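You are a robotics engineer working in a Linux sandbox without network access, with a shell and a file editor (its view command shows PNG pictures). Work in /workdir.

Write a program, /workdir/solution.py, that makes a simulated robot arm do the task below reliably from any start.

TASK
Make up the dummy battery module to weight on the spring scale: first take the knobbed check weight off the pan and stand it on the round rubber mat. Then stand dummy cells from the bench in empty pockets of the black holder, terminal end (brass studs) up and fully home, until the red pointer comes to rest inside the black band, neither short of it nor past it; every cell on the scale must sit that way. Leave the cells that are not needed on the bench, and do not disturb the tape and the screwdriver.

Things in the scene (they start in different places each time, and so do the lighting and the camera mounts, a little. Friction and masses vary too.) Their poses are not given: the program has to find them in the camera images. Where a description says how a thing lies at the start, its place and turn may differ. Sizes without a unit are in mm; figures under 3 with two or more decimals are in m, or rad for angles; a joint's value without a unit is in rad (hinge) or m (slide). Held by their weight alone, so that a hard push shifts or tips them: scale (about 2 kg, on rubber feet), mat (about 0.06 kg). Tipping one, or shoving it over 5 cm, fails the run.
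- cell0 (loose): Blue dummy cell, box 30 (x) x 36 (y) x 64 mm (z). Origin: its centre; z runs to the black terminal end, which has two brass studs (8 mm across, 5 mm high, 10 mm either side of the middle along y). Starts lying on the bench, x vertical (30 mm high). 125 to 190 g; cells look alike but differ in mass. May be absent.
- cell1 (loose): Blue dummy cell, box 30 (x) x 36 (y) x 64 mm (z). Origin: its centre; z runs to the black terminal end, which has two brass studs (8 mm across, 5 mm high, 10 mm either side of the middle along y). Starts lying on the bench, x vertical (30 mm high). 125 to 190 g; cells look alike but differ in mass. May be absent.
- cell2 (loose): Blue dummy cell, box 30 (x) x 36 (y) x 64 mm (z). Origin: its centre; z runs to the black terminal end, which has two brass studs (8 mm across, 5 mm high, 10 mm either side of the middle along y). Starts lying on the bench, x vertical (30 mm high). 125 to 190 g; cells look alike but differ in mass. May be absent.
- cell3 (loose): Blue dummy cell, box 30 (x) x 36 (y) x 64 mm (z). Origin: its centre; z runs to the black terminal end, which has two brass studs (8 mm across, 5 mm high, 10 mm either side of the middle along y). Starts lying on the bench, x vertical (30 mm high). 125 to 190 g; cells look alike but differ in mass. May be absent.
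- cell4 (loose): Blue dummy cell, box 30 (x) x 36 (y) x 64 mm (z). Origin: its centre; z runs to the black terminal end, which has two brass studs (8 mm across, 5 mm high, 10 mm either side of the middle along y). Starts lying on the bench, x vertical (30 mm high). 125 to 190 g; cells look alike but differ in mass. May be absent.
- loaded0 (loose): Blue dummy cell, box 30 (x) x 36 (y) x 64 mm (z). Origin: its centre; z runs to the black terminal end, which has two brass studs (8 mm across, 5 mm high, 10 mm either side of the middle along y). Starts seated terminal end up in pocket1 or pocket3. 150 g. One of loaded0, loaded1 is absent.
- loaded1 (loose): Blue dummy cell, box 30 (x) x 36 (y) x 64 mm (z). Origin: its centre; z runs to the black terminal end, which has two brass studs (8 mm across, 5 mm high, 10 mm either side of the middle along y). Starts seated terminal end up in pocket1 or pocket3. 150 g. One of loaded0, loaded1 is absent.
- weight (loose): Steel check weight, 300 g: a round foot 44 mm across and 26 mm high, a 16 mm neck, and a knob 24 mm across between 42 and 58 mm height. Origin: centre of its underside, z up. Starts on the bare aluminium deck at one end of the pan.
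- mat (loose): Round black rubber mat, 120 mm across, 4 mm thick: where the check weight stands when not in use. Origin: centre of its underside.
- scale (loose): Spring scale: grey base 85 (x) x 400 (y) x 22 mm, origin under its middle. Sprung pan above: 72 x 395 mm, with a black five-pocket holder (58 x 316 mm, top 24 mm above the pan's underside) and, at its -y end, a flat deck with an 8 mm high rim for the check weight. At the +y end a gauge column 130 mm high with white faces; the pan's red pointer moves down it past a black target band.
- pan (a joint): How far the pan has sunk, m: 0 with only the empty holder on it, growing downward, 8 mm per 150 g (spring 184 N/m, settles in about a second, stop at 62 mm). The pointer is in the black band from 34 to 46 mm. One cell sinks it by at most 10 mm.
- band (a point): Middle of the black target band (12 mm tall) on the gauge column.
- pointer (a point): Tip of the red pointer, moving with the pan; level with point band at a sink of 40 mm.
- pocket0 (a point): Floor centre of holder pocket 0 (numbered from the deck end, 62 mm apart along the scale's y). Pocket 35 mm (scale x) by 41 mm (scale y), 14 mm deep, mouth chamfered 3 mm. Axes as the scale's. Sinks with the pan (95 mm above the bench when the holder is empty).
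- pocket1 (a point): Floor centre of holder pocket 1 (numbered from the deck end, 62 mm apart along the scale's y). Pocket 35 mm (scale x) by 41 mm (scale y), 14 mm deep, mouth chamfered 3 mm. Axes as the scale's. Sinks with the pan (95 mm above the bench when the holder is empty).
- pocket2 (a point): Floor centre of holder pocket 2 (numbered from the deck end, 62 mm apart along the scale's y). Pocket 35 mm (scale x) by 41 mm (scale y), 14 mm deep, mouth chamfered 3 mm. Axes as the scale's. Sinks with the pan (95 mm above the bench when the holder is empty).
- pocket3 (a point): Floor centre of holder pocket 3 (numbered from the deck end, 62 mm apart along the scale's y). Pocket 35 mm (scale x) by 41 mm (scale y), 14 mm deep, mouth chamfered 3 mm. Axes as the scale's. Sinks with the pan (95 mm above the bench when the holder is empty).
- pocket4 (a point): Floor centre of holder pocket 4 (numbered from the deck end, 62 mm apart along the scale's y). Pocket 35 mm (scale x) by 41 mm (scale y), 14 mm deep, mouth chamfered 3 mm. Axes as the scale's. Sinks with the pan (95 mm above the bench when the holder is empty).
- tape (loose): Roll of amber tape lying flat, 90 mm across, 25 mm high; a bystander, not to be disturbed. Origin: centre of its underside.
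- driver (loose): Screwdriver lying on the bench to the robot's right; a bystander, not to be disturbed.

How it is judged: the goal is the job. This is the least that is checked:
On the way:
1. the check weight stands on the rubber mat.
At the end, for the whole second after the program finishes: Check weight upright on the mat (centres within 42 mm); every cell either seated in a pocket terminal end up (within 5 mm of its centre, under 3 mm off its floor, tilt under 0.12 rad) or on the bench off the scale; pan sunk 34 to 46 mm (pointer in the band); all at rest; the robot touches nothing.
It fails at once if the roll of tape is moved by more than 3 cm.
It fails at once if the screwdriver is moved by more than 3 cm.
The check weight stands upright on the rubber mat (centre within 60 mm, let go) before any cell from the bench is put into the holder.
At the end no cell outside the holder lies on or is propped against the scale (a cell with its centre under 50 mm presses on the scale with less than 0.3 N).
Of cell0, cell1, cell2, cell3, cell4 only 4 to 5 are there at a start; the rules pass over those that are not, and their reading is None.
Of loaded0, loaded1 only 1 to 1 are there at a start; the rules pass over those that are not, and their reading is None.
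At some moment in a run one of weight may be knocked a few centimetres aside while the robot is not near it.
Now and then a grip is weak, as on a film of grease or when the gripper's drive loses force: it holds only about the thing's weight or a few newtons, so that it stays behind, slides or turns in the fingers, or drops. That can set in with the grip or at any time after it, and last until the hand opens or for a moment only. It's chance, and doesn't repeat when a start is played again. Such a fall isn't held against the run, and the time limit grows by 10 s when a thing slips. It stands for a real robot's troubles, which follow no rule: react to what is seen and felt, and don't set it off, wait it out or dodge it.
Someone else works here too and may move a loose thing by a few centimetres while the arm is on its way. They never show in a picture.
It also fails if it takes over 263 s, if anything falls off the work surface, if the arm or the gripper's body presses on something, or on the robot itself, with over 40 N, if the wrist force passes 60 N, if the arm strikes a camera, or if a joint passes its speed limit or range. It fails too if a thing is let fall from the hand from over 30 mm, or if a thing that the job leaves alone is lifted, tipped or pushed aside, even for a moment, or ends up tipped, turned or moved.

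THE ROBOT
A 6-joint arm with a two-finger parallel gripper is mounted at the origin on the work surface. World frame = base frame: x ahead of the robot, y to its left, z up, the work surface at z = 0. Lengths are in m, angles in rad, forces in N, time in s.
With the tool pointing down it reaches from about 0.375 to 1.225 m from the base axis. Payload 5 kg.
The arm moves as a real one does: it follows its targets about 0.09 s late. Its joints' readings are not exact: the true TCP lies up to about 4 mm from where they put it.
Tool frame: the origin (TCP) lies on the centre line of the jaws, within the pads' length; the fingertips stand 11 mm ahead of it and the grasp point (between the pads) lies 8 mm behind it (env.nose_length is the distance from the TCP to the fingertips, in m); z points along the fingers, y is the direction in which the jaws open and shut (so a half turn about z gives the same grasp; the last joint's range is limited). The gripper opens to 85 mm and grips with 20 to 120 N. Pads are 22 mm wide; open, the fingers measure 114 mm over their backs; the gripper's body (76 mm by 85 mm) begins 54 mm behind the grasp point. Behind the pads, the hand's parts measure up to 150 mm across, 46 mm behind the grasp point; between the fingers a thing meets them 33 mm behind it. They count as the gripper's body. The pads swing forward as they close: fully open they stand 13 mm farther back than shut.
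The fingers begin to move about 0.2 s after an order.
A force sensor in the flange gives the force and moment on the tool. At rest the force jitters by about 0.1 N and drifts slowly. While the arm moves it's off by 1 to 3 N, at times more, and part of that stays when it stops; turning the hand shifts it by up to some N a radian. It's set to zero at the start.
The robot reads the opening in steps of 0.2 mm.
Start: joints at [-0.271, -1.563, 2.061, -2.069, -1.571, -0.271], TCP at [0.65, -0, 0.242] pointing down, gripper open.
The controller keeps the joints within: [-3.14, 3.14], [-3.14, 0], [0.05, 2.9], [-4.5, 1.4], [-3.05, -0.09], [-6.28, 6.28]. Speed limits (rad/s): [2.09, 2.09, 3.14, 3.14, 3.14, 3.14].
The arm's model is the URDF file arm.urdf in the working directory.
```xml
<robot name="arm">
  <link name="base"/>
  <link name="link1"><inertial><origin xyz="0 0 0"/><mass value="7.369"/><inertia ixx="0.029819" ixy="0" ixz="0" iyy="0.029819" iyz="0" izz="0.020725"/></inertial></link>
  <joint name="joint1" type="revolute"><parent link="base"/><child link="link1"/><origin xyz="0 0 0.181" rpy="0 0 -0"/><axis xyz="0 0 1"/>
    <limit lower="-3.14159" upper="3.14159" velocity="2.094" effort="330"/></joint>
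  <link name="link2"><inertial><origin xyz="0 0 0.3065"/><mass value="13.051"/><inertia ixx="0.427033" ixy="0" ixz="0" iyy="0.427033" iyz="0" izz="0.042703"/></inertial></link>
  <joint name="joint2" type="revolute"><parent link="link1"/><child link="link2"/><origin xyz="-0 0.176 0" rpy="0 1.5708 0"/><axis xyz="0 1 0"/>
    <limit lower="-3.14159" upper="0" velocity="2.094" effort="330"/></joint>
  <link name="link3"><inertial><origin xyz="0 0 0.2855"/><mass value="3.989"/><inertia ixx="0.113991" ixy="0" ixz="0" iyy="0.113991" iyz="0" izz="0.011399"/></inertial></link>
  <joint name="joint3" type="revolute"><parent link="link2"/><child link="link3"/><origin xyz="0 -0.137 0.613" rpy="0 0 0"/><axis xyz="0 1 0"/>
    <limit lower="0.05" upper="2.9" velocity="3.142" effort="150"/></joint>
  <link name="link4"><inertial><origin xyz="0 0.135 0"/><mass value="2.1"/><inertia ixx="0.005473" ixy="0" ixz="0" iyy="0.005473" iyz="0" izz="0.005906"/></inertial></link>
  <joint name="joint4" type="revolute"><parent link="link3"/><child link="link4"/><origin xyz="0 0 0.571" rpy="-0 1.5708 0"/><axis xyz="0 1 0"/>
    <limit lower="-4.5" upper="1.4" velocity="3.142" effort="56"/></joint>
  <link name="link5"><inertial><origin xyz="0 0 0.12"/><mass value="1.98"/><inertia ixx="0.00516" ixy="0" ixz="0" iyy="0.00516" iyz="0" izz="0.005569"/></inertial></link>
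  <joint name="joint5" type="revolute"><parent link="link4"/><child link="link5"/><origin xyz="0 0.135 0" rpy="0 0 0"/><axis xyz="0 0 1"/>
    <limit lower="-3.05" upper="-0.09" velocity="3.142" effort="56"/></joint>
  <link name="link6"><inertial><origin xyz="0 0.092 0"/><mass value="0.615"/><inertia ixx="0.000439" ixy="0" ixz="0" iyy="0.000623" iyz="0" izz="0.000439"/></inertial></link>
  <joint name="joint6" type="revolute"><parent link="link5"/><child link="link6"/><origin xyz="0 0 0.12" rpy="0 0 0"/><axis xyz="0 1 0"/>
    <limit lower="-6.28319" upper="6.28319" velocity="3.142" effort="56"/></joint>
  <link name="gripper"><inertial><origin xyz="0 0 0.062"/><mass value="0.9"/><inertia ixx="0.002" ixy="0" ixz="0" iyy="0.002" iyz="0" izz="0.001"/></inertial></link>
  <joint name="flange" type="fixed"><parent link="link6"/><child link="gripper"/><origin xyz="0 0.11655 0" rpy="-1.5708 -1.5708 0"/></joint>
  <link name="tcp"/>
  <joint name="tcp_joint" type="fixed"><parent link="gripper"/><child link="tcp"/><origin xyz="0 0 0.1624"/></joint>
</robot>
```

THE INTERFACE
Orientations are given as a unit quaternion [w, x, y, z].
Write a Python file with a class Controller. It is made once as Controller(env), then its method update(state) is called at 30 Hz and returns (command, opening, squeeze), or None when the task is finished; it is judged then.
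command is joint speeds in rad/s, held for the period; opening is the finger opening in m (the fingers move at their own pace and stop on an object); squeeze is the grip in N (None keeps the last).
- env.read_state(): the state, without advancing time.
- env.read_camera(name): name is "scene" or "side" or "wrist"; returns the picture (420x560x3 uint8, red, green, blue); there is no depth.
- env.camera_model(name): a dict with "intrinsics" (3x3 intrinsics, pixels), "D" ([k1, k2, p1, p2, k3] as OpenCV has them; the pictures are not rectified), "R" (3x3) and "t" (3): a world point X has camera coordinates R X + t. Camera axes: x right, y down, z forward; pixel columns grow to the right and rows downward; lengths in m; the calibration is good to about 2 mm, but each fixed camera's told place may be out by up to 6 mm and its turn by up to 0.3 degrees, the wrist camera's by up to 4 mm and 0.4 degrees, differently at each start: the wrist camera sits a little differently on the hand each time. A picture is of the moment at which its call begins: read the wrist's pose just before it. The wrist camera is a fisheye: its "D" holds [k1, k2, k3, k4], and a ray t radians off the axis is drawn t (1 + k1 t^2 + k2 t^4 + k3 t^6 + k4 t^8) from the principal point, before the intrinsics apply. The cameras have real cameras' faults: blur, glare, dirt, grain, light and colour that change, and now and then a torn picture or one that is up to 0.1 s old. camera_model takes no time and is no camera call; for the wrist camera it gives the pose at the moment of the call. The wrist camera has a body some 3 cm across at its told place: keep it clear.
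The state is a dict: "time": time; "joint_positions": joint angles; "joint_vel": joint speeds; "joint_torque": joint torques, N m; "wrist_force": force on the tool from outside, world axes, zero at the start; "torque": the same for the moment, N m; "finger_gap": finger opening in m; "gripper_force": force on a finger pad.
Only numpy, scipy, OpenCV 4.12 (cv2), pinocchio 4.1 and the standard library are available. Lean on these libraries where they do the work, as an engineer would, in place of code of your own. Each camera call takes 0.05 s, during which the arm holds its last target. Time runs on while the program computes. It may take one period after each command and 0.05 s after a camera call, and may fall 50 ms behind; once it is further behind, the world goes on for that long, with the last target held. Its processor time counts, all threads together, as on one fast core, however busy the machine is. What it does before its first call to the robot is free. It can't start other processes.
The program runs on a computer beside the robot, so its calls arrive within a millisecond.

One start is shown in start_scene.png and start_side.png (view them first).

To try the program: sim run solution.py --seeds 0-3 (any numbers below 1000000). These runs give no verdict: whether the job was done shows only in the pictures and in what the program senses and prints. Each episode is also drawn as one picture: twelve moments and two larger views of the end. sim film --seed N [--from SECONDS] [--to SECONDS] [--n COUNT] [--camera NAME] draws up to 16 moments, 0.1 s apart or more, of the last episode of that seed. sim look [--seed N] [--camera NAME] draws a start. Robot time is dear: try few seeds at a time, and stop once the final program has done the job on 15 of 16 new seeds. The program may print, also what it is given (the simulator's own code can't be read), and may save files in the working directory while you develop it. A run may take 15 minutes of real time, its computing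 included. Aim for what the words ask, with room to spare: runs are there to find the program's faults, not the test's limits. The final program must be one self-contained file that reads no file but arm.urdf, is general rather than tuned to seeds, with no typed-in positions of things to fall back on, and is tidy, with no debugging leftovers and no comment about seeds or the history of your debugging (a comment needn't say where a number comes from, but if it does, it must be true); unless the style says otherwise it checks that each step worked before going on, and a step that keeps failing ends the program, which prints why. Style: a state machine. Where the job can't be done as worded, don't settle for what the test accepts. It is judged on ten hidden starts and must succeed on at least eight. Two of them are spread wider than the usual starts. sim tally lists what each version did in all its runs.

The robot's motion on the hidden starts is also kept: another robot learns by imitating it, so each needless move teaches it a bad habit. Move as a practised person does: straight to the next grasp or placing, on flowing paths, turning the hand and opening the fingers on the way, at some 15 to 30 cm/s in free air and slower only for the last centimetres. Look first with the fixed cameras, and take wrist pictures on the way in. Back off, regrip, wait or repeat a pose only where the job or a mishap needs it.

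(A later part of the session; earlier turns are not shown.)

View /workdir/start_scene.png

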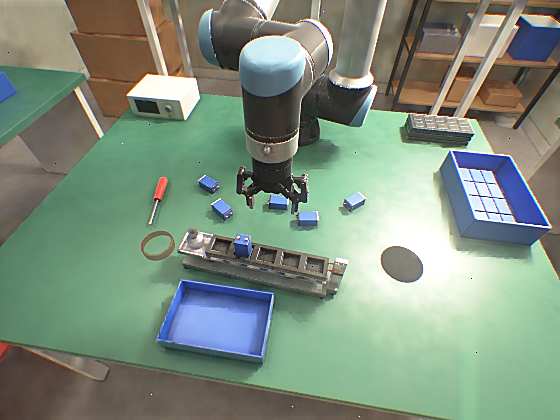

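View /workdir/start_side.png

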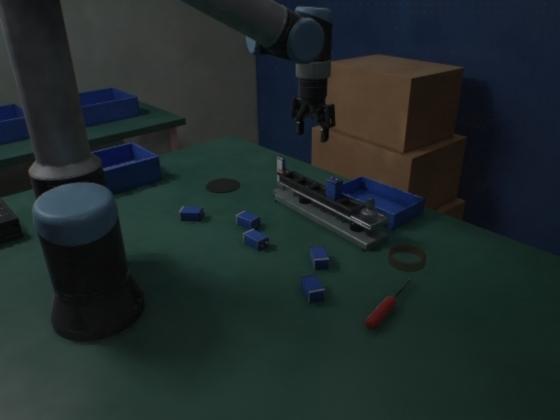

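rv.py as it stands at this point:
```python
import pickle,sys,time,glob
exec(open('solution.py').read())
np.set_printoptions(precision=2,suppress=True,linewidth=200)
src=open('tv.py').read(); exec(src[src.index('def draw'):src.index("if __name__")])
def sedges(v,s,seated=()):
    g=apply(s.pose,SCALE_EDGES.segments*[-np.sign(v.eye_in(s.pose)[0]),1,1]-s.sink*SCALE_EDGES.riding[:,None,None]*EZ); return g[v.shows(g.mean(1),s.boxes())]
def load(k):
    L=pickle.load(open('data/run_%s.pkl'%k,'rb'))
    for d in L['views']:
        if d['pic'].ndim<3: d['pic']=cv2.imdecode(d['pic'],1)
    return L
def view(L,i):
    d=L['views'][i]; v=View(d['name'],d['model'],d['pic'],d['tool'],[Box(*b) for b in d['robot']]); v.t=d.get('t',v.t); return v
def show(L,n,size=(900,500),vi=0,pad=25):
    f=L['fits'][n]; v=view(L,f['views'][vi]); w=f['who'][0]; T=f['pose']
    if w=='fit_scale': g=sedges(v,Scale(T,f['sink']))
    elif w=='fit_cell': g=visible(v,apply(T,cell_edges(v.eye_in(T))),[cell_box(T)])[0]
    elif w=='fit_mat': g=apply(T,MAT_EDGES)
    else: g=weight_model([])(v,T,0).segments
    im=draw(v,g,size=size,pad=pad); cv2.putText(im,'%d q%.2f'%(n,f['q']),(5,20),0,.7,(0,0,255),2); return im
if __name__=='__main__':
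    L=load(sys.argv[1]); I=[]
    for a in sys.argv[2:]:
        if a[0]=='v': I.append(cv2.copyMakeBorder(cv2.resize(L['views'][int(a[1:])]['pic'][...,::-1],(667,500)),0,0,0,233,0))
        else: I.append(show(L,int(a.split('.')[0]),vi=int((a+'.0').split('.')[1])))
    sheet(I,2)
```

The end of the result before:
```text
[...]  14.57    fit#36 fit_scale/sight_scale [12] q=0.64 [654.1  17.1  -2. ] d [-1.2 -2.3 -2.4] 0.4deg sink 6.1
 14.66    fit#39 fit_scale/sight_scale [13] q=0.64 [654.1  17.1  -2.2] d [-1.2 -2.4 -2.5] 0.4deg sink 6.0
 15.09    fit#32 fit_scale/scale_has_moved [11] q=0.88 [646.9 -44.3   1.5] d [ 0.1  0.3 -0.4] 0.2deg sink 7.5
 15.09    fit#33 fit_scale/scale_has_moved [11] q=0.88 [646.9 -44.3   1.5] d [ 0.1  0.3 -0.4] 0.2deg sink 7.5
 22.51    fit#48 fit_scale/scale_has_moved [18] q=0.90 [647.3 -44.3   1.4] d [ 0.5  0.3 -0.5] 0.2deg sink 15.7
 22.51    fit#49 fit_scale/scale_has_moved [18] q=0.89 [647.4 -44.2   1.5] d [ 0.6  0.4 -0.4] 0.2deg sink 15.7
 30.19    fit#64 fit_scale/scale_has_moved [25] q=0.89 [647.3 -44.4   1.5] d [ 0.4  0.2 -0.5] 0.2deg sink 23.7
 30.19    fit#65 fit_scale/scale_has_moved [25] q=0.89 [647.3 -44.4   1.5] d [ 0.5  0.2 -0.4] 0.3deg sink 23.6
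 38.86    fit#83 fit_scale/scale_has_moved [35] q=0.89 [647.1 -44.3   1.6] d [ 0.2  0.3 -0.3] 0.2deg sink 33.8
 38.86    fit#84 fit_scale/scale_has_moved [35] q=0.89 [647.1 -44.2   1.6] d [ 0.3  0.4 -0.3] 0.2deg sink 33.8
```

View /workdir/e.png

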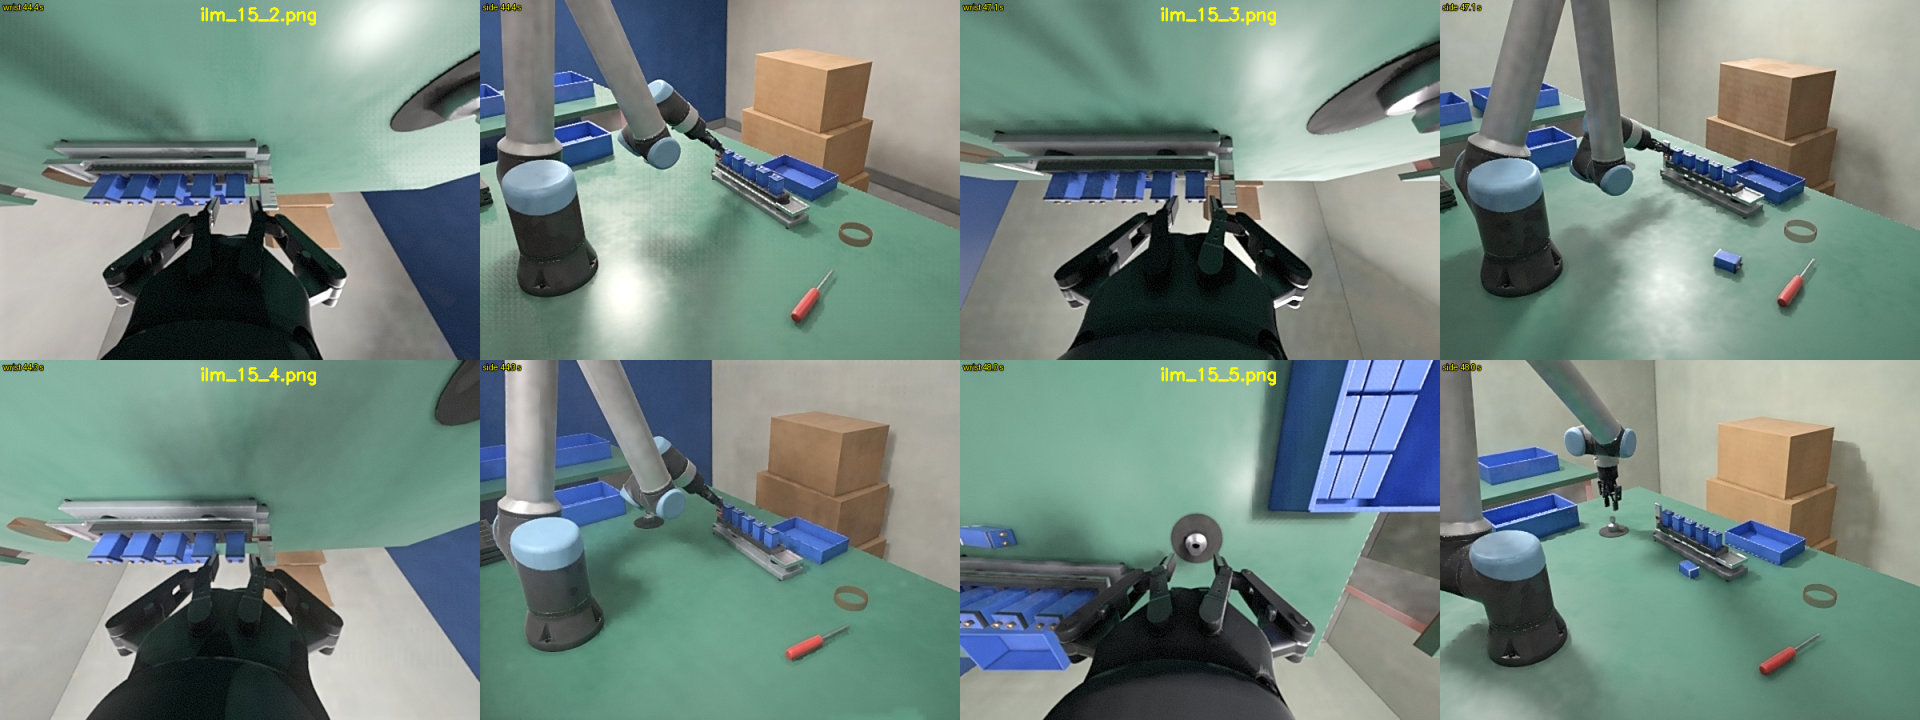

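```bash
cd /workdir; cat > src/y_feel.py <<'E'
_D=Controller
class Controller(_D):
    def release(s,opening):
        if s.name=='seat':
            home=s.arm.path.goal; ax=s.world.scale.pose[:3,:3]; out=[]
            for d in (ax[:,0],-ax[:,0],ax[:,1],-ax[:,1]):
                yield from s.wait(.25); F0=np.mean([f for f,_ in list(s.recent)[-4:]],0); k=0
                while k<60:
                    k+=1; s.arm.stop_at(shifted(home,d*k*.12*MM)); yield
                    if -(s.force()-F0)@d>2.5: break
                out.append(((s.arm.tool(np.array(s.state['joint_positions']))-home)[:3,3]@d)*1e3)
                s.arm.path.add(home,.3); yield from s.until_left(0)
            print('walls pocket',s.pocket,np.round(out,1),'centre x %.2f y %.2f'%((out[0]-out[1])/2,(out[2]-out[3])/2),'lean %.0f'%(lean(home)/DEG))
        yield from super().release(opening)
E
cat dev.py src/y_feel.py > feel.py; cp -r data/run_* data/old/; python3 - <<'E'
from rv import *
L=load('01527'); M=load('26462')
sheet([show(L,n,size=(500,600),pad=15) for n in (81,85,86,110,116)]+[show(M,n,size=(500,600),pad=15) for n in (78,85,95)],4)
print([(f['who'][1:],(f['p0'][:3,3]*1e3).round(),round(f['q'],2)) for f in L['fits'][132:192:6]])
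E
sim run feel.py --seeds 6-8
```

View /workdir/z.png

```text
[(['search_cell', 'search_fallen'], array([645.,  45.,  85.]), np.float64(0.5)), (['search_cell', 'search_fallen'], array([656.,  12.,  86.]), np.float64(0.46)), (['search_cell', 'search_fallen'], array([645.,  70.,  85.]), np.float64(0.36)), (['search_cell', 'search_fallen'], array([652.,  73.,  86.]), np.float64(0.58)), (['search_cell', 'search_fallen'], array([650., -60.,  85.]), np.float64(0.41)), (['search_cell', 'search_fallen'], array([647., -41.,  84.]), np.float64(0.51)), (['search_cell', 'search_fallen'], array([640., 125.,  85.]), np.float64(0.32)), (['search_cell', 'search_fallen'], array([649., 141.,  80.]), np.float64(0.65)), (['search_cell', 'search_fallen'], array([655., -60.,  85.]), np.float64(0.44)), (['search_cell', 'search_fallen'], array([649., -93.,  86.]), np.float64(0.71))]
seed 6: ran (72.26 s, 1.52 s of it while the program computed)
  peaks (forces smoothed over 0.04 s; joint_speed as a share of its limit): {'wrist_N': 59.01, 'joint_speed': 0.56}; upsets: ['weight knocked at 9.9 s']
  printed:
    walls pocket 0 [4.3 1.  3.2 2.2] centre x 1.65 y 0.50 lean 43
    walls pocket 1 [4.7 0.6 3.1 2.2] centre x 2.09 y 0.41 lean 43
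    walls pocket 2 [4.2 1.1 3.7 1.6] centre x 1.53 y 1.07 lean 45
    53.9 s: a cell had to be put down on the bench
    59.6 s: the cell and its pocket were not seen clearly
    62.2 s: the cell and its pocket were not seen clearly
    walls pocket 4 [0.3 0.  0.1 1.6] centre x 0.15 y -0.73 lean 46
    Done: 5 cells seated, pointer at 41.0 mm.
    log 48104
seed 7: ran (4.83 s, 2.31 s of it while the program computed)
  peaks (forces smoothed over 0.04 s; joint_speed as a share of its limit): {'wrist_N': 0.02, 'joint_speed': 0.0}
  printed:
    0.0 s: the scale, the weight or the mat was not found
    0.6 s: the scale, the weight or the mat was not found
    1.2 s: the scale, the weight or the mat was not found
    1.7 s: the scale, the weight or the mat was not found
    2.3 s: the scale, the weight or the mat was not found
    2.9 s: the scale, the weight or the mat was not found
    Stopped: the scale, the weight or the mat was not found, 6 times.
    log 24339
seed 8: ran (79.62 s, 7.45 s of it while the program computed)
  peaks (forces smoothed over 0.04 s; joint_speed as a share of its limit): {'wrist_N': 26.89, 'joint_speed': 0.69}; upsets: ['mat was moved 16 mm at 5.6 s', 'weight knocked at 25.6 s']
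  printed:
    walls pocket 0 [4.5 0.8 1.9 3.3] centre x 1.87 y -0.67 lean 45
    walls pocket 2 [5.  0.4 2.7 2.5] centre x 2.29 y 0.10 lean 45
    walls pocket 3 [4.9 0.4 3.2 2. ] centre x 2.25 y 0.61 lean 45
    walls pocket 4 [ 0.3 -0.   0.   2.5] centre x 0.18 y -1.22 lean 52
    61.0 s: the weight had been knocked aside
    64.6 s: a thing slipped from the fingers
    Done: 5 cells seated, pointer at 36.9 mm.
    log 17278
seed 6 drawn, picture: /workdir/pics/film_18_6.png
seed 7 drawn, picture: /workdir/pics/film_18_7.png
seed 8 drawn, picture: /workdir/pics/film_18_8.png
3 run
```

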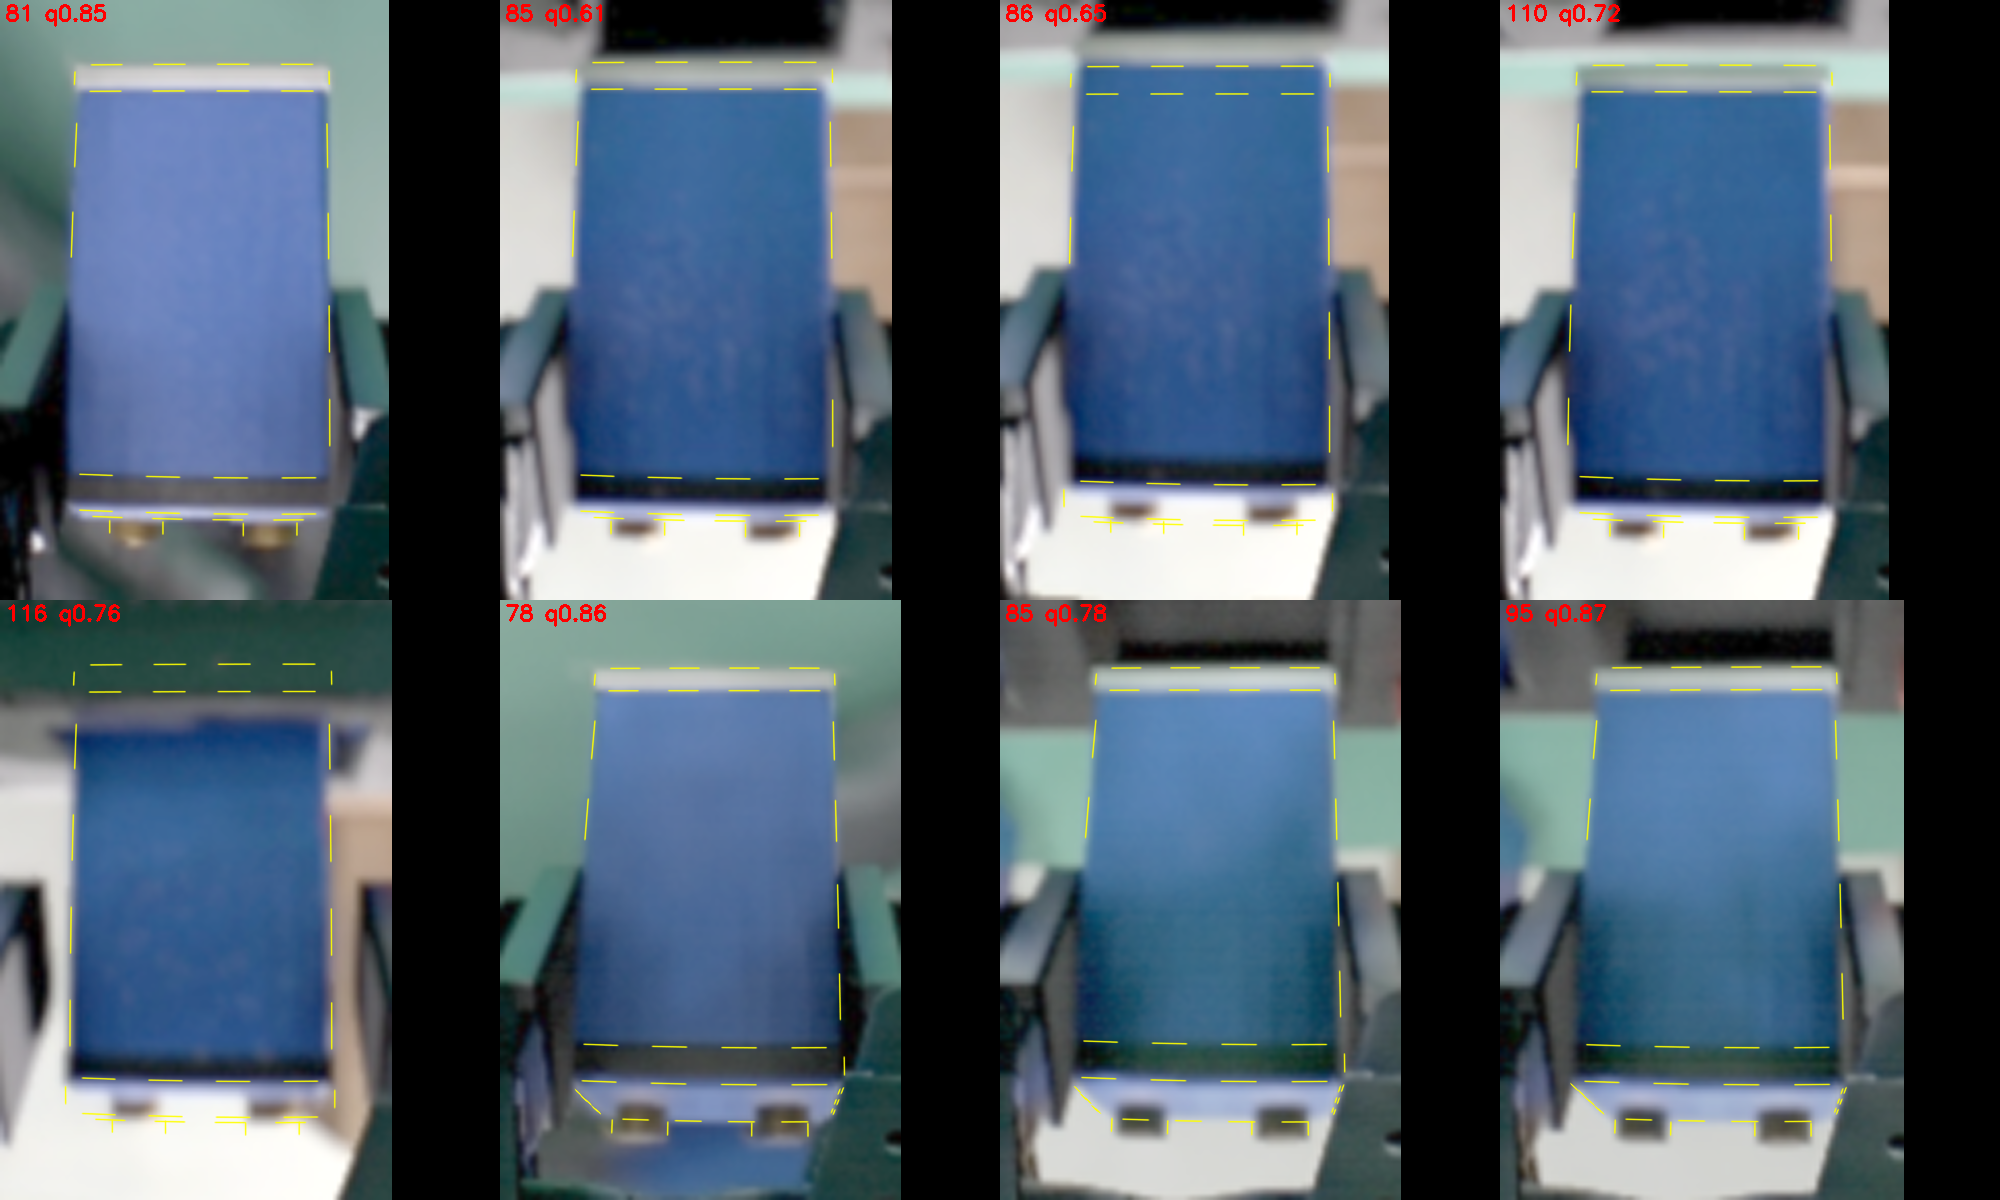

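```bash
cd /workdir; head -8 data/run_24339.txt | cut -c1-160; sed -n '/^ 49\./,$p' data/run_48104.txt | grep -v "scale_has" | cut -c1-150 | head -75; sed -n '/^ 60\./,$p' data/run_17278.txt | cut -c1-150|head -50;  python3 - <<'E'
from rv import *
for k in ('48104','17278'):
    T=load(k)['ticks']; F=np.array([t['wrist_force'] for t in T]); 
    for i in np.where(np.linalg.norm(F,axis=1)>13)[0][:60:2]: print(round(T[i]['time'],2),T[i]['name'],F[i],T[i]['tool'][:3,3]*1e3,T[i]['finger_gap'],round(T[i]['gripper_force']))
L=load('24339'); sheet([L['views'][i]['pic'][...,::-1] for i in range(3)],3)
E
```

View /workdir/z.png

```text
  0.00    fit#0 fit_mount/first_look [0] q=0.93 [648.    1.7 243.8] d [-2.   1.7  1.5] 0.0deg 
  0.00    fit#9 fit_scale/first_look [0] q=0.52 [983.1 -37.1  -1.9] d [-10.    0.3  -0.7] 0.3deg sink 24.0
  0.00    fit#10 fit_scale/first_look [1] q=0.35 [992.1 -37.7  -2.4] d [ 9.  -0.6 -0.4] 0.0deg sink 24.0
  0.00    fit#11 fit_scale/first_look [2] q=0.12 [986.4 -39.2   0.7] d [ 3.3 -2.1  2.6] 0.0deg sink 24.0
  0.00    fit#12 fit_mat/first_look [0, 1, 2] q=0.73 [467.2 378.9   0. ] d [-2.8 -1.1  0. ] 0.0deg 
  0.00    fit#13 locate_weight/first_look [0, 1, 2] q=0.14 [ 964.6 -254.3   63.5] d [ 0.4 -0.2  0.2] 0.0deg 
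  0.00 ## 0.0 s: the scale, the weight or the mat was not found
  0.61 > first_look seated [] cells  
 49.02    fit#79 fit_scale/sight_scale [30] q=0.63 [652.9 -31.1  -0.1] d [-1.8 -2.7 -2. ] 0.3deg sink 33.0
 49.02    pointer 34.0 fit 33.03
 49.11    fit#80 fit_scale/sight_scale [31] q=0.63 [652.6 -31.6   0.2] d [-2.  -3.2 -1.7] 0.2deg sink 33.0
 49.11    pointer 34.25 fit 33.01
 49.19    fit#81 fit_scale/sight_scale [32] q=0.62 [652.6 -31.    0.1] d [-2.  -2.6 -1.8] 0.4deg sink 33.0
 49.19    pointer 34.0 fit 32.96
 49.19 > choose seated [3, 0, 1, 2] cells [((538, -123, 15), 0)] 
 49.27 > reach seated [3, 0, 1, 2] cells  grasp 5.21 lean 15 open 58
 50.74    fit#82 fit_cell/follow [33] q=0.88 [ 537.7 -123.7   15.6] d [-0.6 -1.2  0.3] 1.0deg 
 51.52 > grip seated [3, 0, 1, 2] cells  
 51.96 > carry seated [3, 0, 1, 2] cells  
 51.96 > put_down seated [3, 0, 1, 2] cells  
 53.92 ## 53.9 s: a cell had to be put down on the bench
 54.39    fit#83 fit_cell/follow [34] q=0.77 [ 489.4 -119.8   14.2] d [-0.6  0.2 -0.8] 0.5deg 
 54.39 > choose seated [3, 0, 1, 2] cells [((490, -120, 15), 0)] 
 54.48 > reach seated [3, 0, 1, 2] cells  grasp 0.16 lean 45 open 58
 55.27    fit#84 fit_cell/follow [35] q=0.81 [ 488.7 -119.3   14.1] d [-1.3  0.7 -0.9] 0.4deg 
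 56.02 > grip seated [3, 0, 1, 2] cells  
 56.46 > carry seated [3, 0, 1, 2] cells  
 57.76    fit#85 fit_cell/measure_held [36] q=0.89 [533.8 -15.1  92.4] d [-0.1  0.2 -0.2] 0.1deg 
 57.76    fit#86 fit_cell/measure_held [36] q=0.89 [533.7 -15.1  92.5] d [-0.1  0.2 -0.1] 0.4deg 
 58.14 > seat seated [3, 0, 1, 2] cells  
 59.09    fit#89 fit_cell/measure_held [38] q=0.81 [657.6  95.5 120.7] d [ 0.1 -0.1 -0. ] 0.1deg 
 59.09    fit#90 fit_cell/measure_held [38] q=0.81 [658.2  95.4 120.4] d [ 0.7 -0.2 -0.3] 0.8deg 
 59.09    fit#91 fit_scale/sight_scale [38] q=0.49 [652.7 -29.6   1.1] d [-1.9 -1.2 -0.8] 0.2deg sink 33.1
 59.17    fit#92 fit_cell/measure_held [39] q=0.75 [657.6  95.5 120.7] d [-0. -0.  0.] 0.2deg 
 59.17    fit#93 fit_cell/measure_held [39] q=0.80 [657.7  95.4 120.6] d [ 0.1 -0.1 -0.1] 1.5deg 
 59.17    fit#94 fit_scale/sight_scale [39] q=0.50 [653.1 -30.2   1. ] d [-1.5 -1.8 -0.9] 0.4deg sink 33.7
 59.26    fit#95 fit_cell/measure_held [40] q=0.78 [657.5  95.5 120.7] d [-0. -0. -0.] 0.1deg 
 59.26    fit#96 fit_cell/measure_held [40] q=0.78 [657.5  95.5 120.6] d [-0.1 -0.  -0.2] 0.9deg 
 59.26    fit#97 fit_scale/sight_scale [40] q=0.48 [653.1 -30.    0.8] d [-1.5 -1.6 -1.1] 0.2deg sink 33.0
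 59.34    fit#98 fit_cell/measure_held [41] q=0.82 [657.5  95.5 120.7] d [-0.   0.1 -0. ] 0.1deg 
 59.34    fit#99 fit_cell/measure_held [41] q=0.83 [657.7  95.5 120.5] d [ 0.1  0.1 -0.2] 0.6deg 
 59.34    fit#100 fit_scale/sight_scale [41] q=0.49 [652.9 -30.    1.4] d [-1.8 -1.6 -0.5] 0.4deg sink 33.3
 59.42    fit#101 fit_cell/measure_held [42] q=0.82 [657.6  95.5 120.7] d [ 0.1  0.  -0. ] 0.0deg 
 59.42    fit#102 fit_cell/measure_held [42] q=0.82 [658.   95.5 120.5] d [ 0.5 -0.  -0.2] 0.3deg 
 59.42    fit#103 fit_scale/sight_scale [42] q=0.46 [653.6 -29.9   0.3] d [-1.  -1.5 -1.6] 0.3deg sink 31.0
 59.51    fit#104 fit_cell/measure_held [43] q=0.75 [657.6  95.5 120.5] d [ 0.1 -0.  -0.2] 0.1deg 
 59.51    fit#105 fit_cell/measure_held [43] q=0.77 [658.   95.5 120.3] d [ 0.5 -0.  -0.4] 0.8deg 
 59.51    fit#106 fit_scale/sight_scale [43] q=0.48 [652.6 -30.2   1.4] d [-2.  -1.9 -0.6] 0.1deg sink 33.1
 59.59 ## 59.6 s: the cell and its pocket were not seen clearly
 60.46 > carry seated [3, 0, 1, 2] cells  
 60.46    fit#116 fit_cell/measure_held [47] q=0.75 [657.7  95.5 140.6] d [0.  0.  0.1] 0.1deg 
 60.46    fit#117 fit_cell/measure_held [47] q=0.75 [657.7  95.5 140.5] d [0.1 0.  0.1] 0.3deg 
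 60.46 > seat seated [3, 0, 1, 2] cells  
 61.71    fit#120 fit_cell/measure_held [49] q=0.82 [657.5  95.6 122.8] d [ 0.1 -0.   0. ] 0.1deg 
 61.71    fit#121 fit_cell/measure_held [49] q=0.83 [657.9  95.6 122.6] d [ 0.5 -0.1 -0.1] 0.5deg 
 61.71    fit#122 fit_scale/sight_scale [49] q=0.50 [652.6 -30.3   1.2] d [-2.  -1.9 -0.7] 0.3deg sink 33.1
 61.79    fit#123 fit_cell/measure_held [50] q=0.81 [657.5  95.6 122.8] d [-0. -0. -0.] 0.1deg 
 61.79    fit#124 fit_cell/measure_held [50] q=0.82 [657.4  95.6 122.8] d [-0.1 -0.   0. ] 0.8deg 
 61.79    fit#125 fit_scale/sight_scale [50] q=0.48 [653.1 -30.5   0.2] d [-1.5 -2.2 -1.7] 0.4deg sink 33.1
 61.88    fit#126 fit_cell/measure_held [51] q=0.80 [657.5  95.6 122.8] d [-0.   0.1  0. ] 0.1deg 
 61.88    fit#127 fit_cell/measure_held [51] q=0.81 [657.5  95.7 122.7] d [ 0.   0.1 -0. ] 0.7deg 
 61.88    fit#128 fit_scale/sight_scale [51] q=0.51 [653.7 -30.2   0.4] d [-1.  -1.8 -1.5] 0.5deg sink 32.8
 61.96    fit#129 fit_cell/measure_held [52] q=0.81 [657.5  95.6 122.8] d [ 0. -0.  0.] 0.1deg 
 61.96    fit#130 fit_cell/measure_held [52] q=0.81 [657.6  95.6 122.8] d [ 0.2 -0.  -0. ] 0.5deg 
 61.96    fit#131 fit_scale/sight_scale [52] q=0.51 [652.9 -29.7   1.1] d [-1.7 -1.3 -0.8] 0.3deg sink 33.1
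 62.04    fit#132 fit_cell/measure_held [53] q=0.81 [657.5  95.7 122.9] d [0. 0. 0.] 0.1deg 
 62.04    fit#133 fit_cell/measure_held [53] q=0.81 [657.5  95.6 122.9] d [-0.  -0.   0.1] 0.6deg 
 62.04    fit#134 fit_scale/sight_scale [53] q=0.52 [653.3 -30.5   0.7] d [-1.3 -2.1 -1.2] 0.4deg sink 33.2
 62.12    fit#135 fit_cell/measure_held [54] q=0.78 [657.4  95.6 122.8] d [-0.1 -0.  -0. ] 0.1deg 
 62.12    fit#136 fit_cell/measure_held [54] q=0.79 [657.2  95.6 122.9] d [-0.3 -0.   0.1] 0.7deg 
 62.12    fit#137 fit_scale/sight_scale [54] q=0.50 [653.1 -30.2   0.9] d [-1.5 -1.8 -1. ] 0.3deg sink 32.3
 62.21 ## 62.2 s: the cell and its pocket were not seen clearly
 63.08 > carry seated [3, 0, 1, 2] cells  
 63.08    fit#147 fit_cell/measure_held [58] q=0.76 [657.5  95.6 142.7] d [ 0.1 -0.  -0.1] 0.2deg 
 63.08    fit#148 fit_cell/measure_held [58] q=0.79 [658.1  95.6 142.5] d [ 0.7 -0.1 -0.3] 1.0deg 
 63.08 > seat seated [3, 0, 1, 2] cells  
 64.33    fit#151 fit_cell/measure_held [60] q=0.84 [657.5  95.6 121.7] d [0. 0. 0.] 0.0deg 
 64.33    fit#152 fit_cell/measure_held [60] q=0.84 [657.6  95.6 121.7] d [0.1 0.  0. ] 0.1deg 
 64.33    fit#153 fit_scale/sight_scale [60] q=0.52 [653.2 -30.2   0.9] d [-1.4 -1.8 -1. ] 0.4deg sink 33.2
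 64.41    fit#154 fit_cell/measure_held [61] q=0.80 [657.6  95.6 121.6] d [ 0.   0.  -0.1] 0.1deg 
 64.41    fit#155 fit_cell/measure_held [61] q=0.80 [657.6  95.6 121.6] d [ 0.1  0.  -0.1] 0.3deg 
 64.41    fit#156 fit_scale/sight_scale [61] q=0.49 [653.4 -29.1   1. ] d [-1.3 -0.7 -0.9] 0.1deg sink 33.3
 64.49    fit#157 fit_cell/measure_held [62] q=0.82 [657.6  95.6 121.7] d [ 0.  -0.1  0. ] 0.1deg 
 60.71    fit#101 fit_scale/sight_scale [40] q=0.76 [626.4   4.8   0.5] d [-0.5  0.3  2. ] 0.1deg sink 41.7
 60.71    pointer 42.0 fit 41.71
 60.79    fit#102 fit_scale/sight_scale [41] q=0.76 [626.4   4.8   0.5] d [-0.4  0.3  2. ] 0.1deg sink 41.7
 60.79    pointer 42.0 fit 41.70
 60.88    fit#103 fit_scale/sight_scale [42] q=0.76 [626.4   4.7   0.5] d [-0.5  0.3  2. ] 0.1deg sink 41.7
 60.88    pointer 42.0 fit 41.68
 60.88 > choose seated [1, 0, 2, 3, 4] cells [((468, -281, 15), 0)] 
 60.88 > inspect seated [1, 0, 2, 3, 4] cells  
 60.99    fit#104 fit_scale/inspect [43, 44, 45] q=0.67 [627.6   4.9  -0.7] d [0.8 0.4 0.8] 0.1deg sink 41.3
 60.99    fit#105 fit_mat/inspect [43, 44, 45] q=0.76 [547.3 374.2   0. ] d [-3.2 -4.2  0. ] 0.0deg 
 60.99    fit#106 locate_weight/search_weight [43, 44, 45] q=0.63 [566.1 404.6   3.3] d [-1.2  0.5 -0.7] 0.0deg 
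 60.99 ## 61.0 s: the weight had been knocked aside
 60.99 > choose seated [1, 0, 2, 3, 4] cells [((468, -281, 15), 0)] 
 61.27 > reach seated [1, 0, 2, 3, 4] cells  grasp 0.27 lean 0 open 54
 62.71    fit#107 locate_weight/follow [46] q=0.80 [568.5 406.    3.5] d [-0.7 -0.2  0.2] 0.0deg 
 63.49 > grip seated [1, 0, 2, 3, 4] cells  
 63.99 > put_down seated [1, 0, 2, 3, 4] cells  
 64.59 > recover seated [1, 0, 2, 3, 4] cells  
 64.59 ## 64.6 s: a thing slipped from the fingers
 65.33 > survey seated [1, 0, 2, 3, 4] cells  
 65.92    fit#108 fit_scale/scale_has_moved [47, 48, 49] q=0.64 [627.3   4.5  -2.8] d [ 0.4 -0.  -1.3] 0.6deg sink 40.3
 65.92    fit#109 fit_scale/scale_has_moved [47, 48, 49] q=0.64 [627.2   4.4  -2.8] d [ 0.3 -0.1 -1.3] 0.7deg sink 40.4
 65.92    fit#117 fit_cell/find_seated [47, 48, 49] q=0.67 [ 636.7 -118.7   86.9] d [-0.6  0.4 -0.5] 0.7deg 
 65.92    home 0 [-0.6  0.4 -0.5] tilt 0.7
 65.92    fit#118 fit_cell/find_seated [47, 48, 49] q=0.72 [632.1 -57.   86.7] d [ 0.   0.3 -0.7] 0.5deg 
 65.92    home 1 [ 0.   0.3 -0.7] tilt 0.5
 65.92    fit#119 fit_cell/find_seated [47, 48, 49] q=0.74 [627.4   5.3  88.4] d [0.5 0.8 1. ] 0.9deg 
 65.92    home 2 [0.6 0.7 1. ] tilt 0.9
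 65.92    fit#120 fit_cell/find_seated [47, 48, 49] q=0.75 [622.1  66.2  85.6] d [ 0.5 -0.1 -1.7] 1.5deg 
 65.92    home 3 [ 0.4 -0.1 -1.7] tilt 1.4
 65.92    fit#121 fit_cell/find_seated [47, 48, 49] q=0.79 [616.6 128.8  84.9] d [ 0.2  0.7 -2.4] 0.8deg 
 65.92    home 4 [ 0.2  0.7 -2.4] tilt 0.8
 65.92    fit#122 fit_cell/find_cells [47, 48, 49] q=0.73 [ 466.8 -280.9   14.5] d [-0.8  0.4 -0. ] 3.2deg 
 65.92    fit#207 locate_weight/search_weight [47, 48, 49] q=0.72 [568.1 407.3   3.5] d [ 0.2 -0.3 -0.5] 0.0deg 
 72.19    fit#208 fit_scale/sight_scale [50] q=0.55 [626.6   8.5  -5.1] d [-0.3  4.  -3.6] 0.1deg sink 35.2
 72.19    pointer 37.75 fit 35.24
 72.28    fit#209 fit_scale/sight_scale [51] q=0.54 [626.6   8.4  -5. ] d [-0.3  3.9 -3.6] 0.1deg sink 35.2
 72.28    pointer 38.0 fit 35.18
 72.36    fit#210 fit_scale/sight_scale [52] q=0.55 [626.6   8.8  -5.3] d [-0.3  4.3 -3.8] 0.1deg sink 34.8
 72.36    pointer 37.5 fit 34.75
 72.36 > choose seated [0, 1, 2, 3, 4] cells [((467, -281, 15), 0)] 
 72.44 > reach seated [0, 1, 2, 3, 4] cells  grasp 0.00 lean 0 open 54
 73.14    fit#211 locate_weight/follow [53] q=0.80 [567.7 407.1   3.7] d [-0.4 -0.2  0.3] 0.0deg 
 73.92 > grip seated [0, 1, 2, 3, 4] cells  
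 74.42 > put_down seated [0, 1, 2, 3, 4] cells  
 75.36    fit#212 fit_mat/put_down [54] q=0.97 [550.6 378.9   0. ] d [3.3 4.7 0. ] 0.0deg 
 77.04    fit#213 locate_weight/follow [55] q=0.84 [550.1 378.7   4.2] d [-0.5 -0.2  0.2] 0.0deg 
 77.04 > choose seated [0, 1, 2, 3, 4] cells [((467, -281, 15), 0)] 
 77.04 > inspect seated [0, 1, 2, 3, 4] cells  
 77.79    fit#214 fit_scale/inspect [56, 57, 58] q=0.65 [627.    4.3  -3.9] d [ 0.1 -0.2 -2.4] 0.6deg sink 38.8
8.11 put_down [-7.02 -6.02 21.74] [518.81 431.11  50.72] 0.021828 61
8.18 put_down [-7.21 -5.4  16.95] [519.24 431.24  50.87] 0.021828 61
25.04 grip [ -3.61 -17.86  35.83] [452.05  95.84  21.03] 0.035096 50
51.89 grip [-12.19  -0.09  43.2 ] [ 537.77 -123.74   22.63] 0.035096 43
53.86 put_down [-35.83   9.11  75.31] [ 490.07 -120.05   22.56] 0.034668 69
53.92 put_down [-9.95  0.98 10.32] [ 489.95 -119.98   22.87] 0.034668 61
7.78 put_down [-7.22 -4.76 21.76] [550.56 378.24  49.2 ] 0.021828 61
7.84 put_down [-7.41 -3.98 16.78] [551.01 378.34  49.36] 0.021828 60
24.93 grip [ 5.52 -9.29 32.14] [426.32 -54.85  21.05] 0.035096 49
52.04 grip [ 0.07 -9.9  34.15] [ 416.04 -222.88   21.22] 0.035096 48
76.44 put_down [-7.84 -0.43 31.96] [550.96 378.98  49.7 ] 0.021828 62
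```

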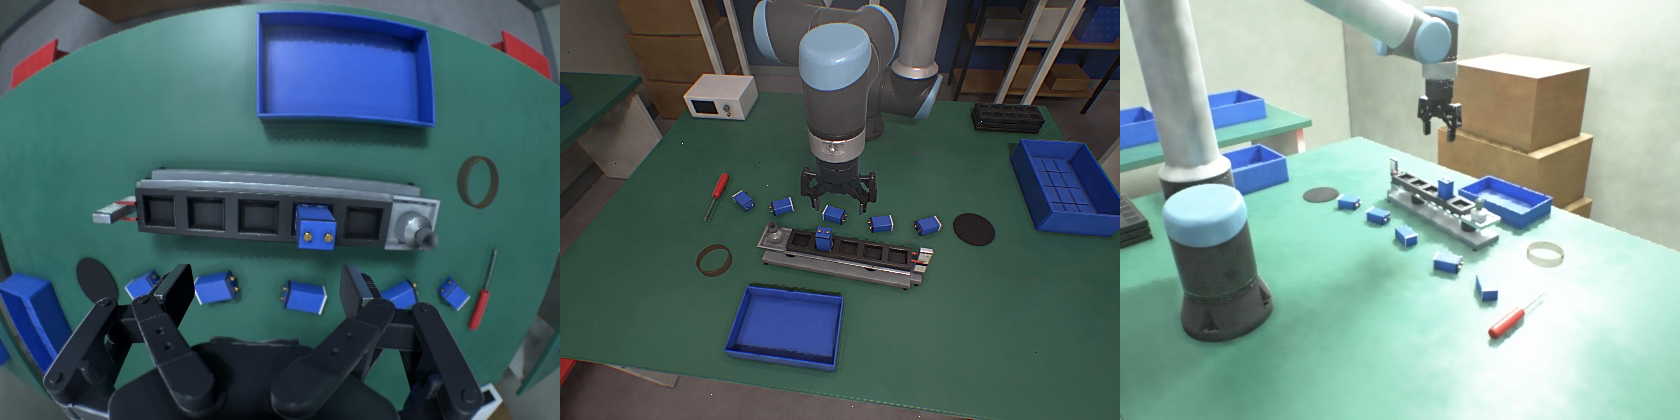

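```bash
cd /workdir; cp data/run_* data/old/; python3 - <<'E'
from rv import *
rows=[]
for f in sorted(glob.glob('data/old/run_*.txt')):
    k=f[-9:-4]
    try: L=pickle.load(open('data/old/run_%s.pkl'%k,'rb'))
    except: continue
    for d in L['views']:
        if d['pic'].ndim<3: d['pic']=cv2.imdecode(d['pic'],1)
    T=L['fits'][9]['pose'] if k!='24339' else frame((.645,0,0))
    for i in (0,1,2,4,10,12):
        v=view(L,i); im=cv2.GaussianBlur(L['views'][i]['pic'].astype(np.float32),(0,0),.8)
        P=MAP[10:130:5,30:210:5].reshape(-1,3); P=P[v.shows(P)]; c=v.sample(im,P); c=c[(c[:,1]>c[:,0])&(c[:,1]>c[:,2])&(c[:,1]<240)]
        u=np.median(np.log(c[:,1]/(c[:,0]+1))); w=np.median(np.log(c[:,1]/(c[:,2]+1)))
        H=apply(T,grid([-15,0,15],[-93,-31,31,93],[85 if i<4 else 101])*MM); h=np.median(v.sample(im,H),0)
        if i<3: rows.append((u,w,np.log(h[1]/h[0]),np.log(h[1]/h[2])))
        print(k,L['views'][i]['name'],'bench u %.2f w %.2f  c=%.2f'%(u,w,(.5*u-w)/1.5),'holder u %.2f w %.2f'%(np.log(h[1]/h[0]),np.log(h[1]/h[2])) if i<3 else '',h if i<3 else '')
E
```

```text
01527 wrist bench u 0.48 w 0.10  c=0.09 holder u -0.05 w -0.04 [55.09 52.5  54.5 ]
01527 scene bench u 0.46 w 0.17  c=0.04 holder u -0.02 w 0.03 [103.27 101.37  98.17]
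01527 side bench u 0.14 w 0.16  c=-0.06 holder u -0.04 w 0.08 [77.41 74.45 68.59]
01527 wrist bench u 0.50 w 0.11  c=0.09  
01527 wrist bench u 0.48 w 0.11  c=0.09  
01527 wrist bench u 0.41 w 0.09  c=0.07  
17278 wrist bench u 0.37 w 0.10  c=0.06 holder u -0.06 w -0.03 [68.54 64.85 66.66]
17278 scene bench u 0.39 w 0.13  c=0.05 holder u -0.01 w 0.01 [143.59 142.57 141.05]
17278 side bench u 0.46 w 0.11  c=0.08 holder u 0.08 w -0.07 [ 96.73 104.27 112.11]
17278 wrist bench u 0.26 w 0.06  c=0.05  
17278 wrist bench u 0.38 w 0.10  c=0.06  
17278 wrist bench u 0.39 w 0.10  c=0.07  
19730 wrist bench u 0.53 w 0.11  c=0.11 holder u 0.06 w -0.03 [50.56 53.83 55.33]
19730 scene bench u 0.31 w 0.14  c=0.01 holder u 0.01 w 0.04 [92.51 93.45 89.51]
19730 side bench u 0.46 w 0.13  c=0.07 holder u 0.07 w -0.00 [49.07 52.57 52.81]
19730 scene bench u 0.28 w 0.13  c=0.01  
19730 wrist bench u 0.62 w 0.11  c=0.13  
19730 wrist bench u 0.63 w 0.12  c=0.13  
23083 wrist bench u 0.34 w 0.15  c=0.01 holder u 0.06 w 0.03 [67.49 71.9  70.04]
23083 scene bench u 0.46 w 0.22  c=0.01 holder u 0.01 w 0.07 [94.45 95.32 88.87]
23083 side bench u 0.30 w 0.06  c=0.06 holder u 0.04 w -0.05 [100.85 104.76 110.42]
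23083 wrist bench u 0.38 w 0.17  c=0.02  
23083 wrist bench u 0.28 w 0.13  c=0.01  
23083 wrist bench u 0.12 w 0.08  c=-0.01  
24339 wrist bench u 0.64 w 0.05  c=0.18 holder u 0.16 w -0.11 [36.48 42.79 47.94]
24339 scene bench u 0.39 w 0.16  c=0.02 holder u -0.06 w 0.03 [45.8  42.98 41.58]
24339 side bench u 0.31 w 0.08  c=0.05 holder u 0.24 w -0.41 [ 78.9  100.51 152.2 ]
24339 scene bench u 0.39 w 0.16  c=0.02  
24339 scene bench u 0.39 w 0.16  c=0.02  
24339 wrist bench u 0.64 w 0.05  c=0.18  
25262 wrist bench u 0.40 w 0.14  c=0.04 holder u -0.10 w -0.01 [69.98 63.54 64.31]
25262 scene bench u 0.36 w 0.21  c=-0.02 holder u -0.07 w 0.15 [81.95 76.3  65.92]
25262 side bench u 0.35 w 0.08  c=0.06 holder u 0.10 w -0.02 [132.31 145.87 148.19]
25262 wrist bench u 0.43 w 0.14  c=0.05  
25262 wrist bench u 0.41 w 0.15  c=0.04  
25262 wrist bench u 0.41 w 0.14  c=0.04  
26462 wrist bench u 0.44 w 0.15  c=0.05 holder u 0.05 w 0.02 [102.01 107.08 105.08]
26462 scene bench u 0.35 w 0.13  c=0.03 holder u -0.02 w 0.03 [143.82 140.92 136.33]
26462 side bench u 0.41 w 0.27  c=-0.04 holder u -0.00 w 0.09 [25.44 25.42 23.35]
26462 wrist bench u 0.40 w 0.14  c=0.04  
26462 wrist bench u 0.45 w 0.15  c=0.05  
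26462 wrist bench u 0.44 w 0.15  c=0.05  
48104 wrist bench u 0.38 w 0.08  c=0.07 holder u 0.00 w -0.04 [106.87 107.33 111.31]
48104 scene bench u 0.25 w 0.15  c=-0.01 holder u -0.06 w 0.06 [152.2  143.62 134.58]
48104 side bench u 0.47 w 0.13  c=0.07 holder u 0.20 w -0.03 [24.57 29.9  30.66]
48104 wrist bench u 0.34 w 0.08  c=0.06  
48104 wrist bench u 0.40 w 0.09  c=0.08  
48104 wrist bench u 0.38 w 0.09  c=0.07  
97168 wrist bench u 0.35 w 0.13  c=0.03 holder u -0.05 w 0.02 [144.01 136.44 133.55]
97168 scene bench u 0.35 w 0.16  c=0.01 holder u -0.03 w 0.07 [93.38 90.48 84.33]
97168 side bench u 0.41 w 0.12  c=0.06 holder u 0.07 w 0.00 [ 97.77 104.77 104.38]
97168 scene bench u 0.36 w 0.16  c=0.01  
97168 wrist bench u 0.40 w 0.14  c=0.04  
97168 wrist bench u 0.42 w 0.15  c=0.04
```

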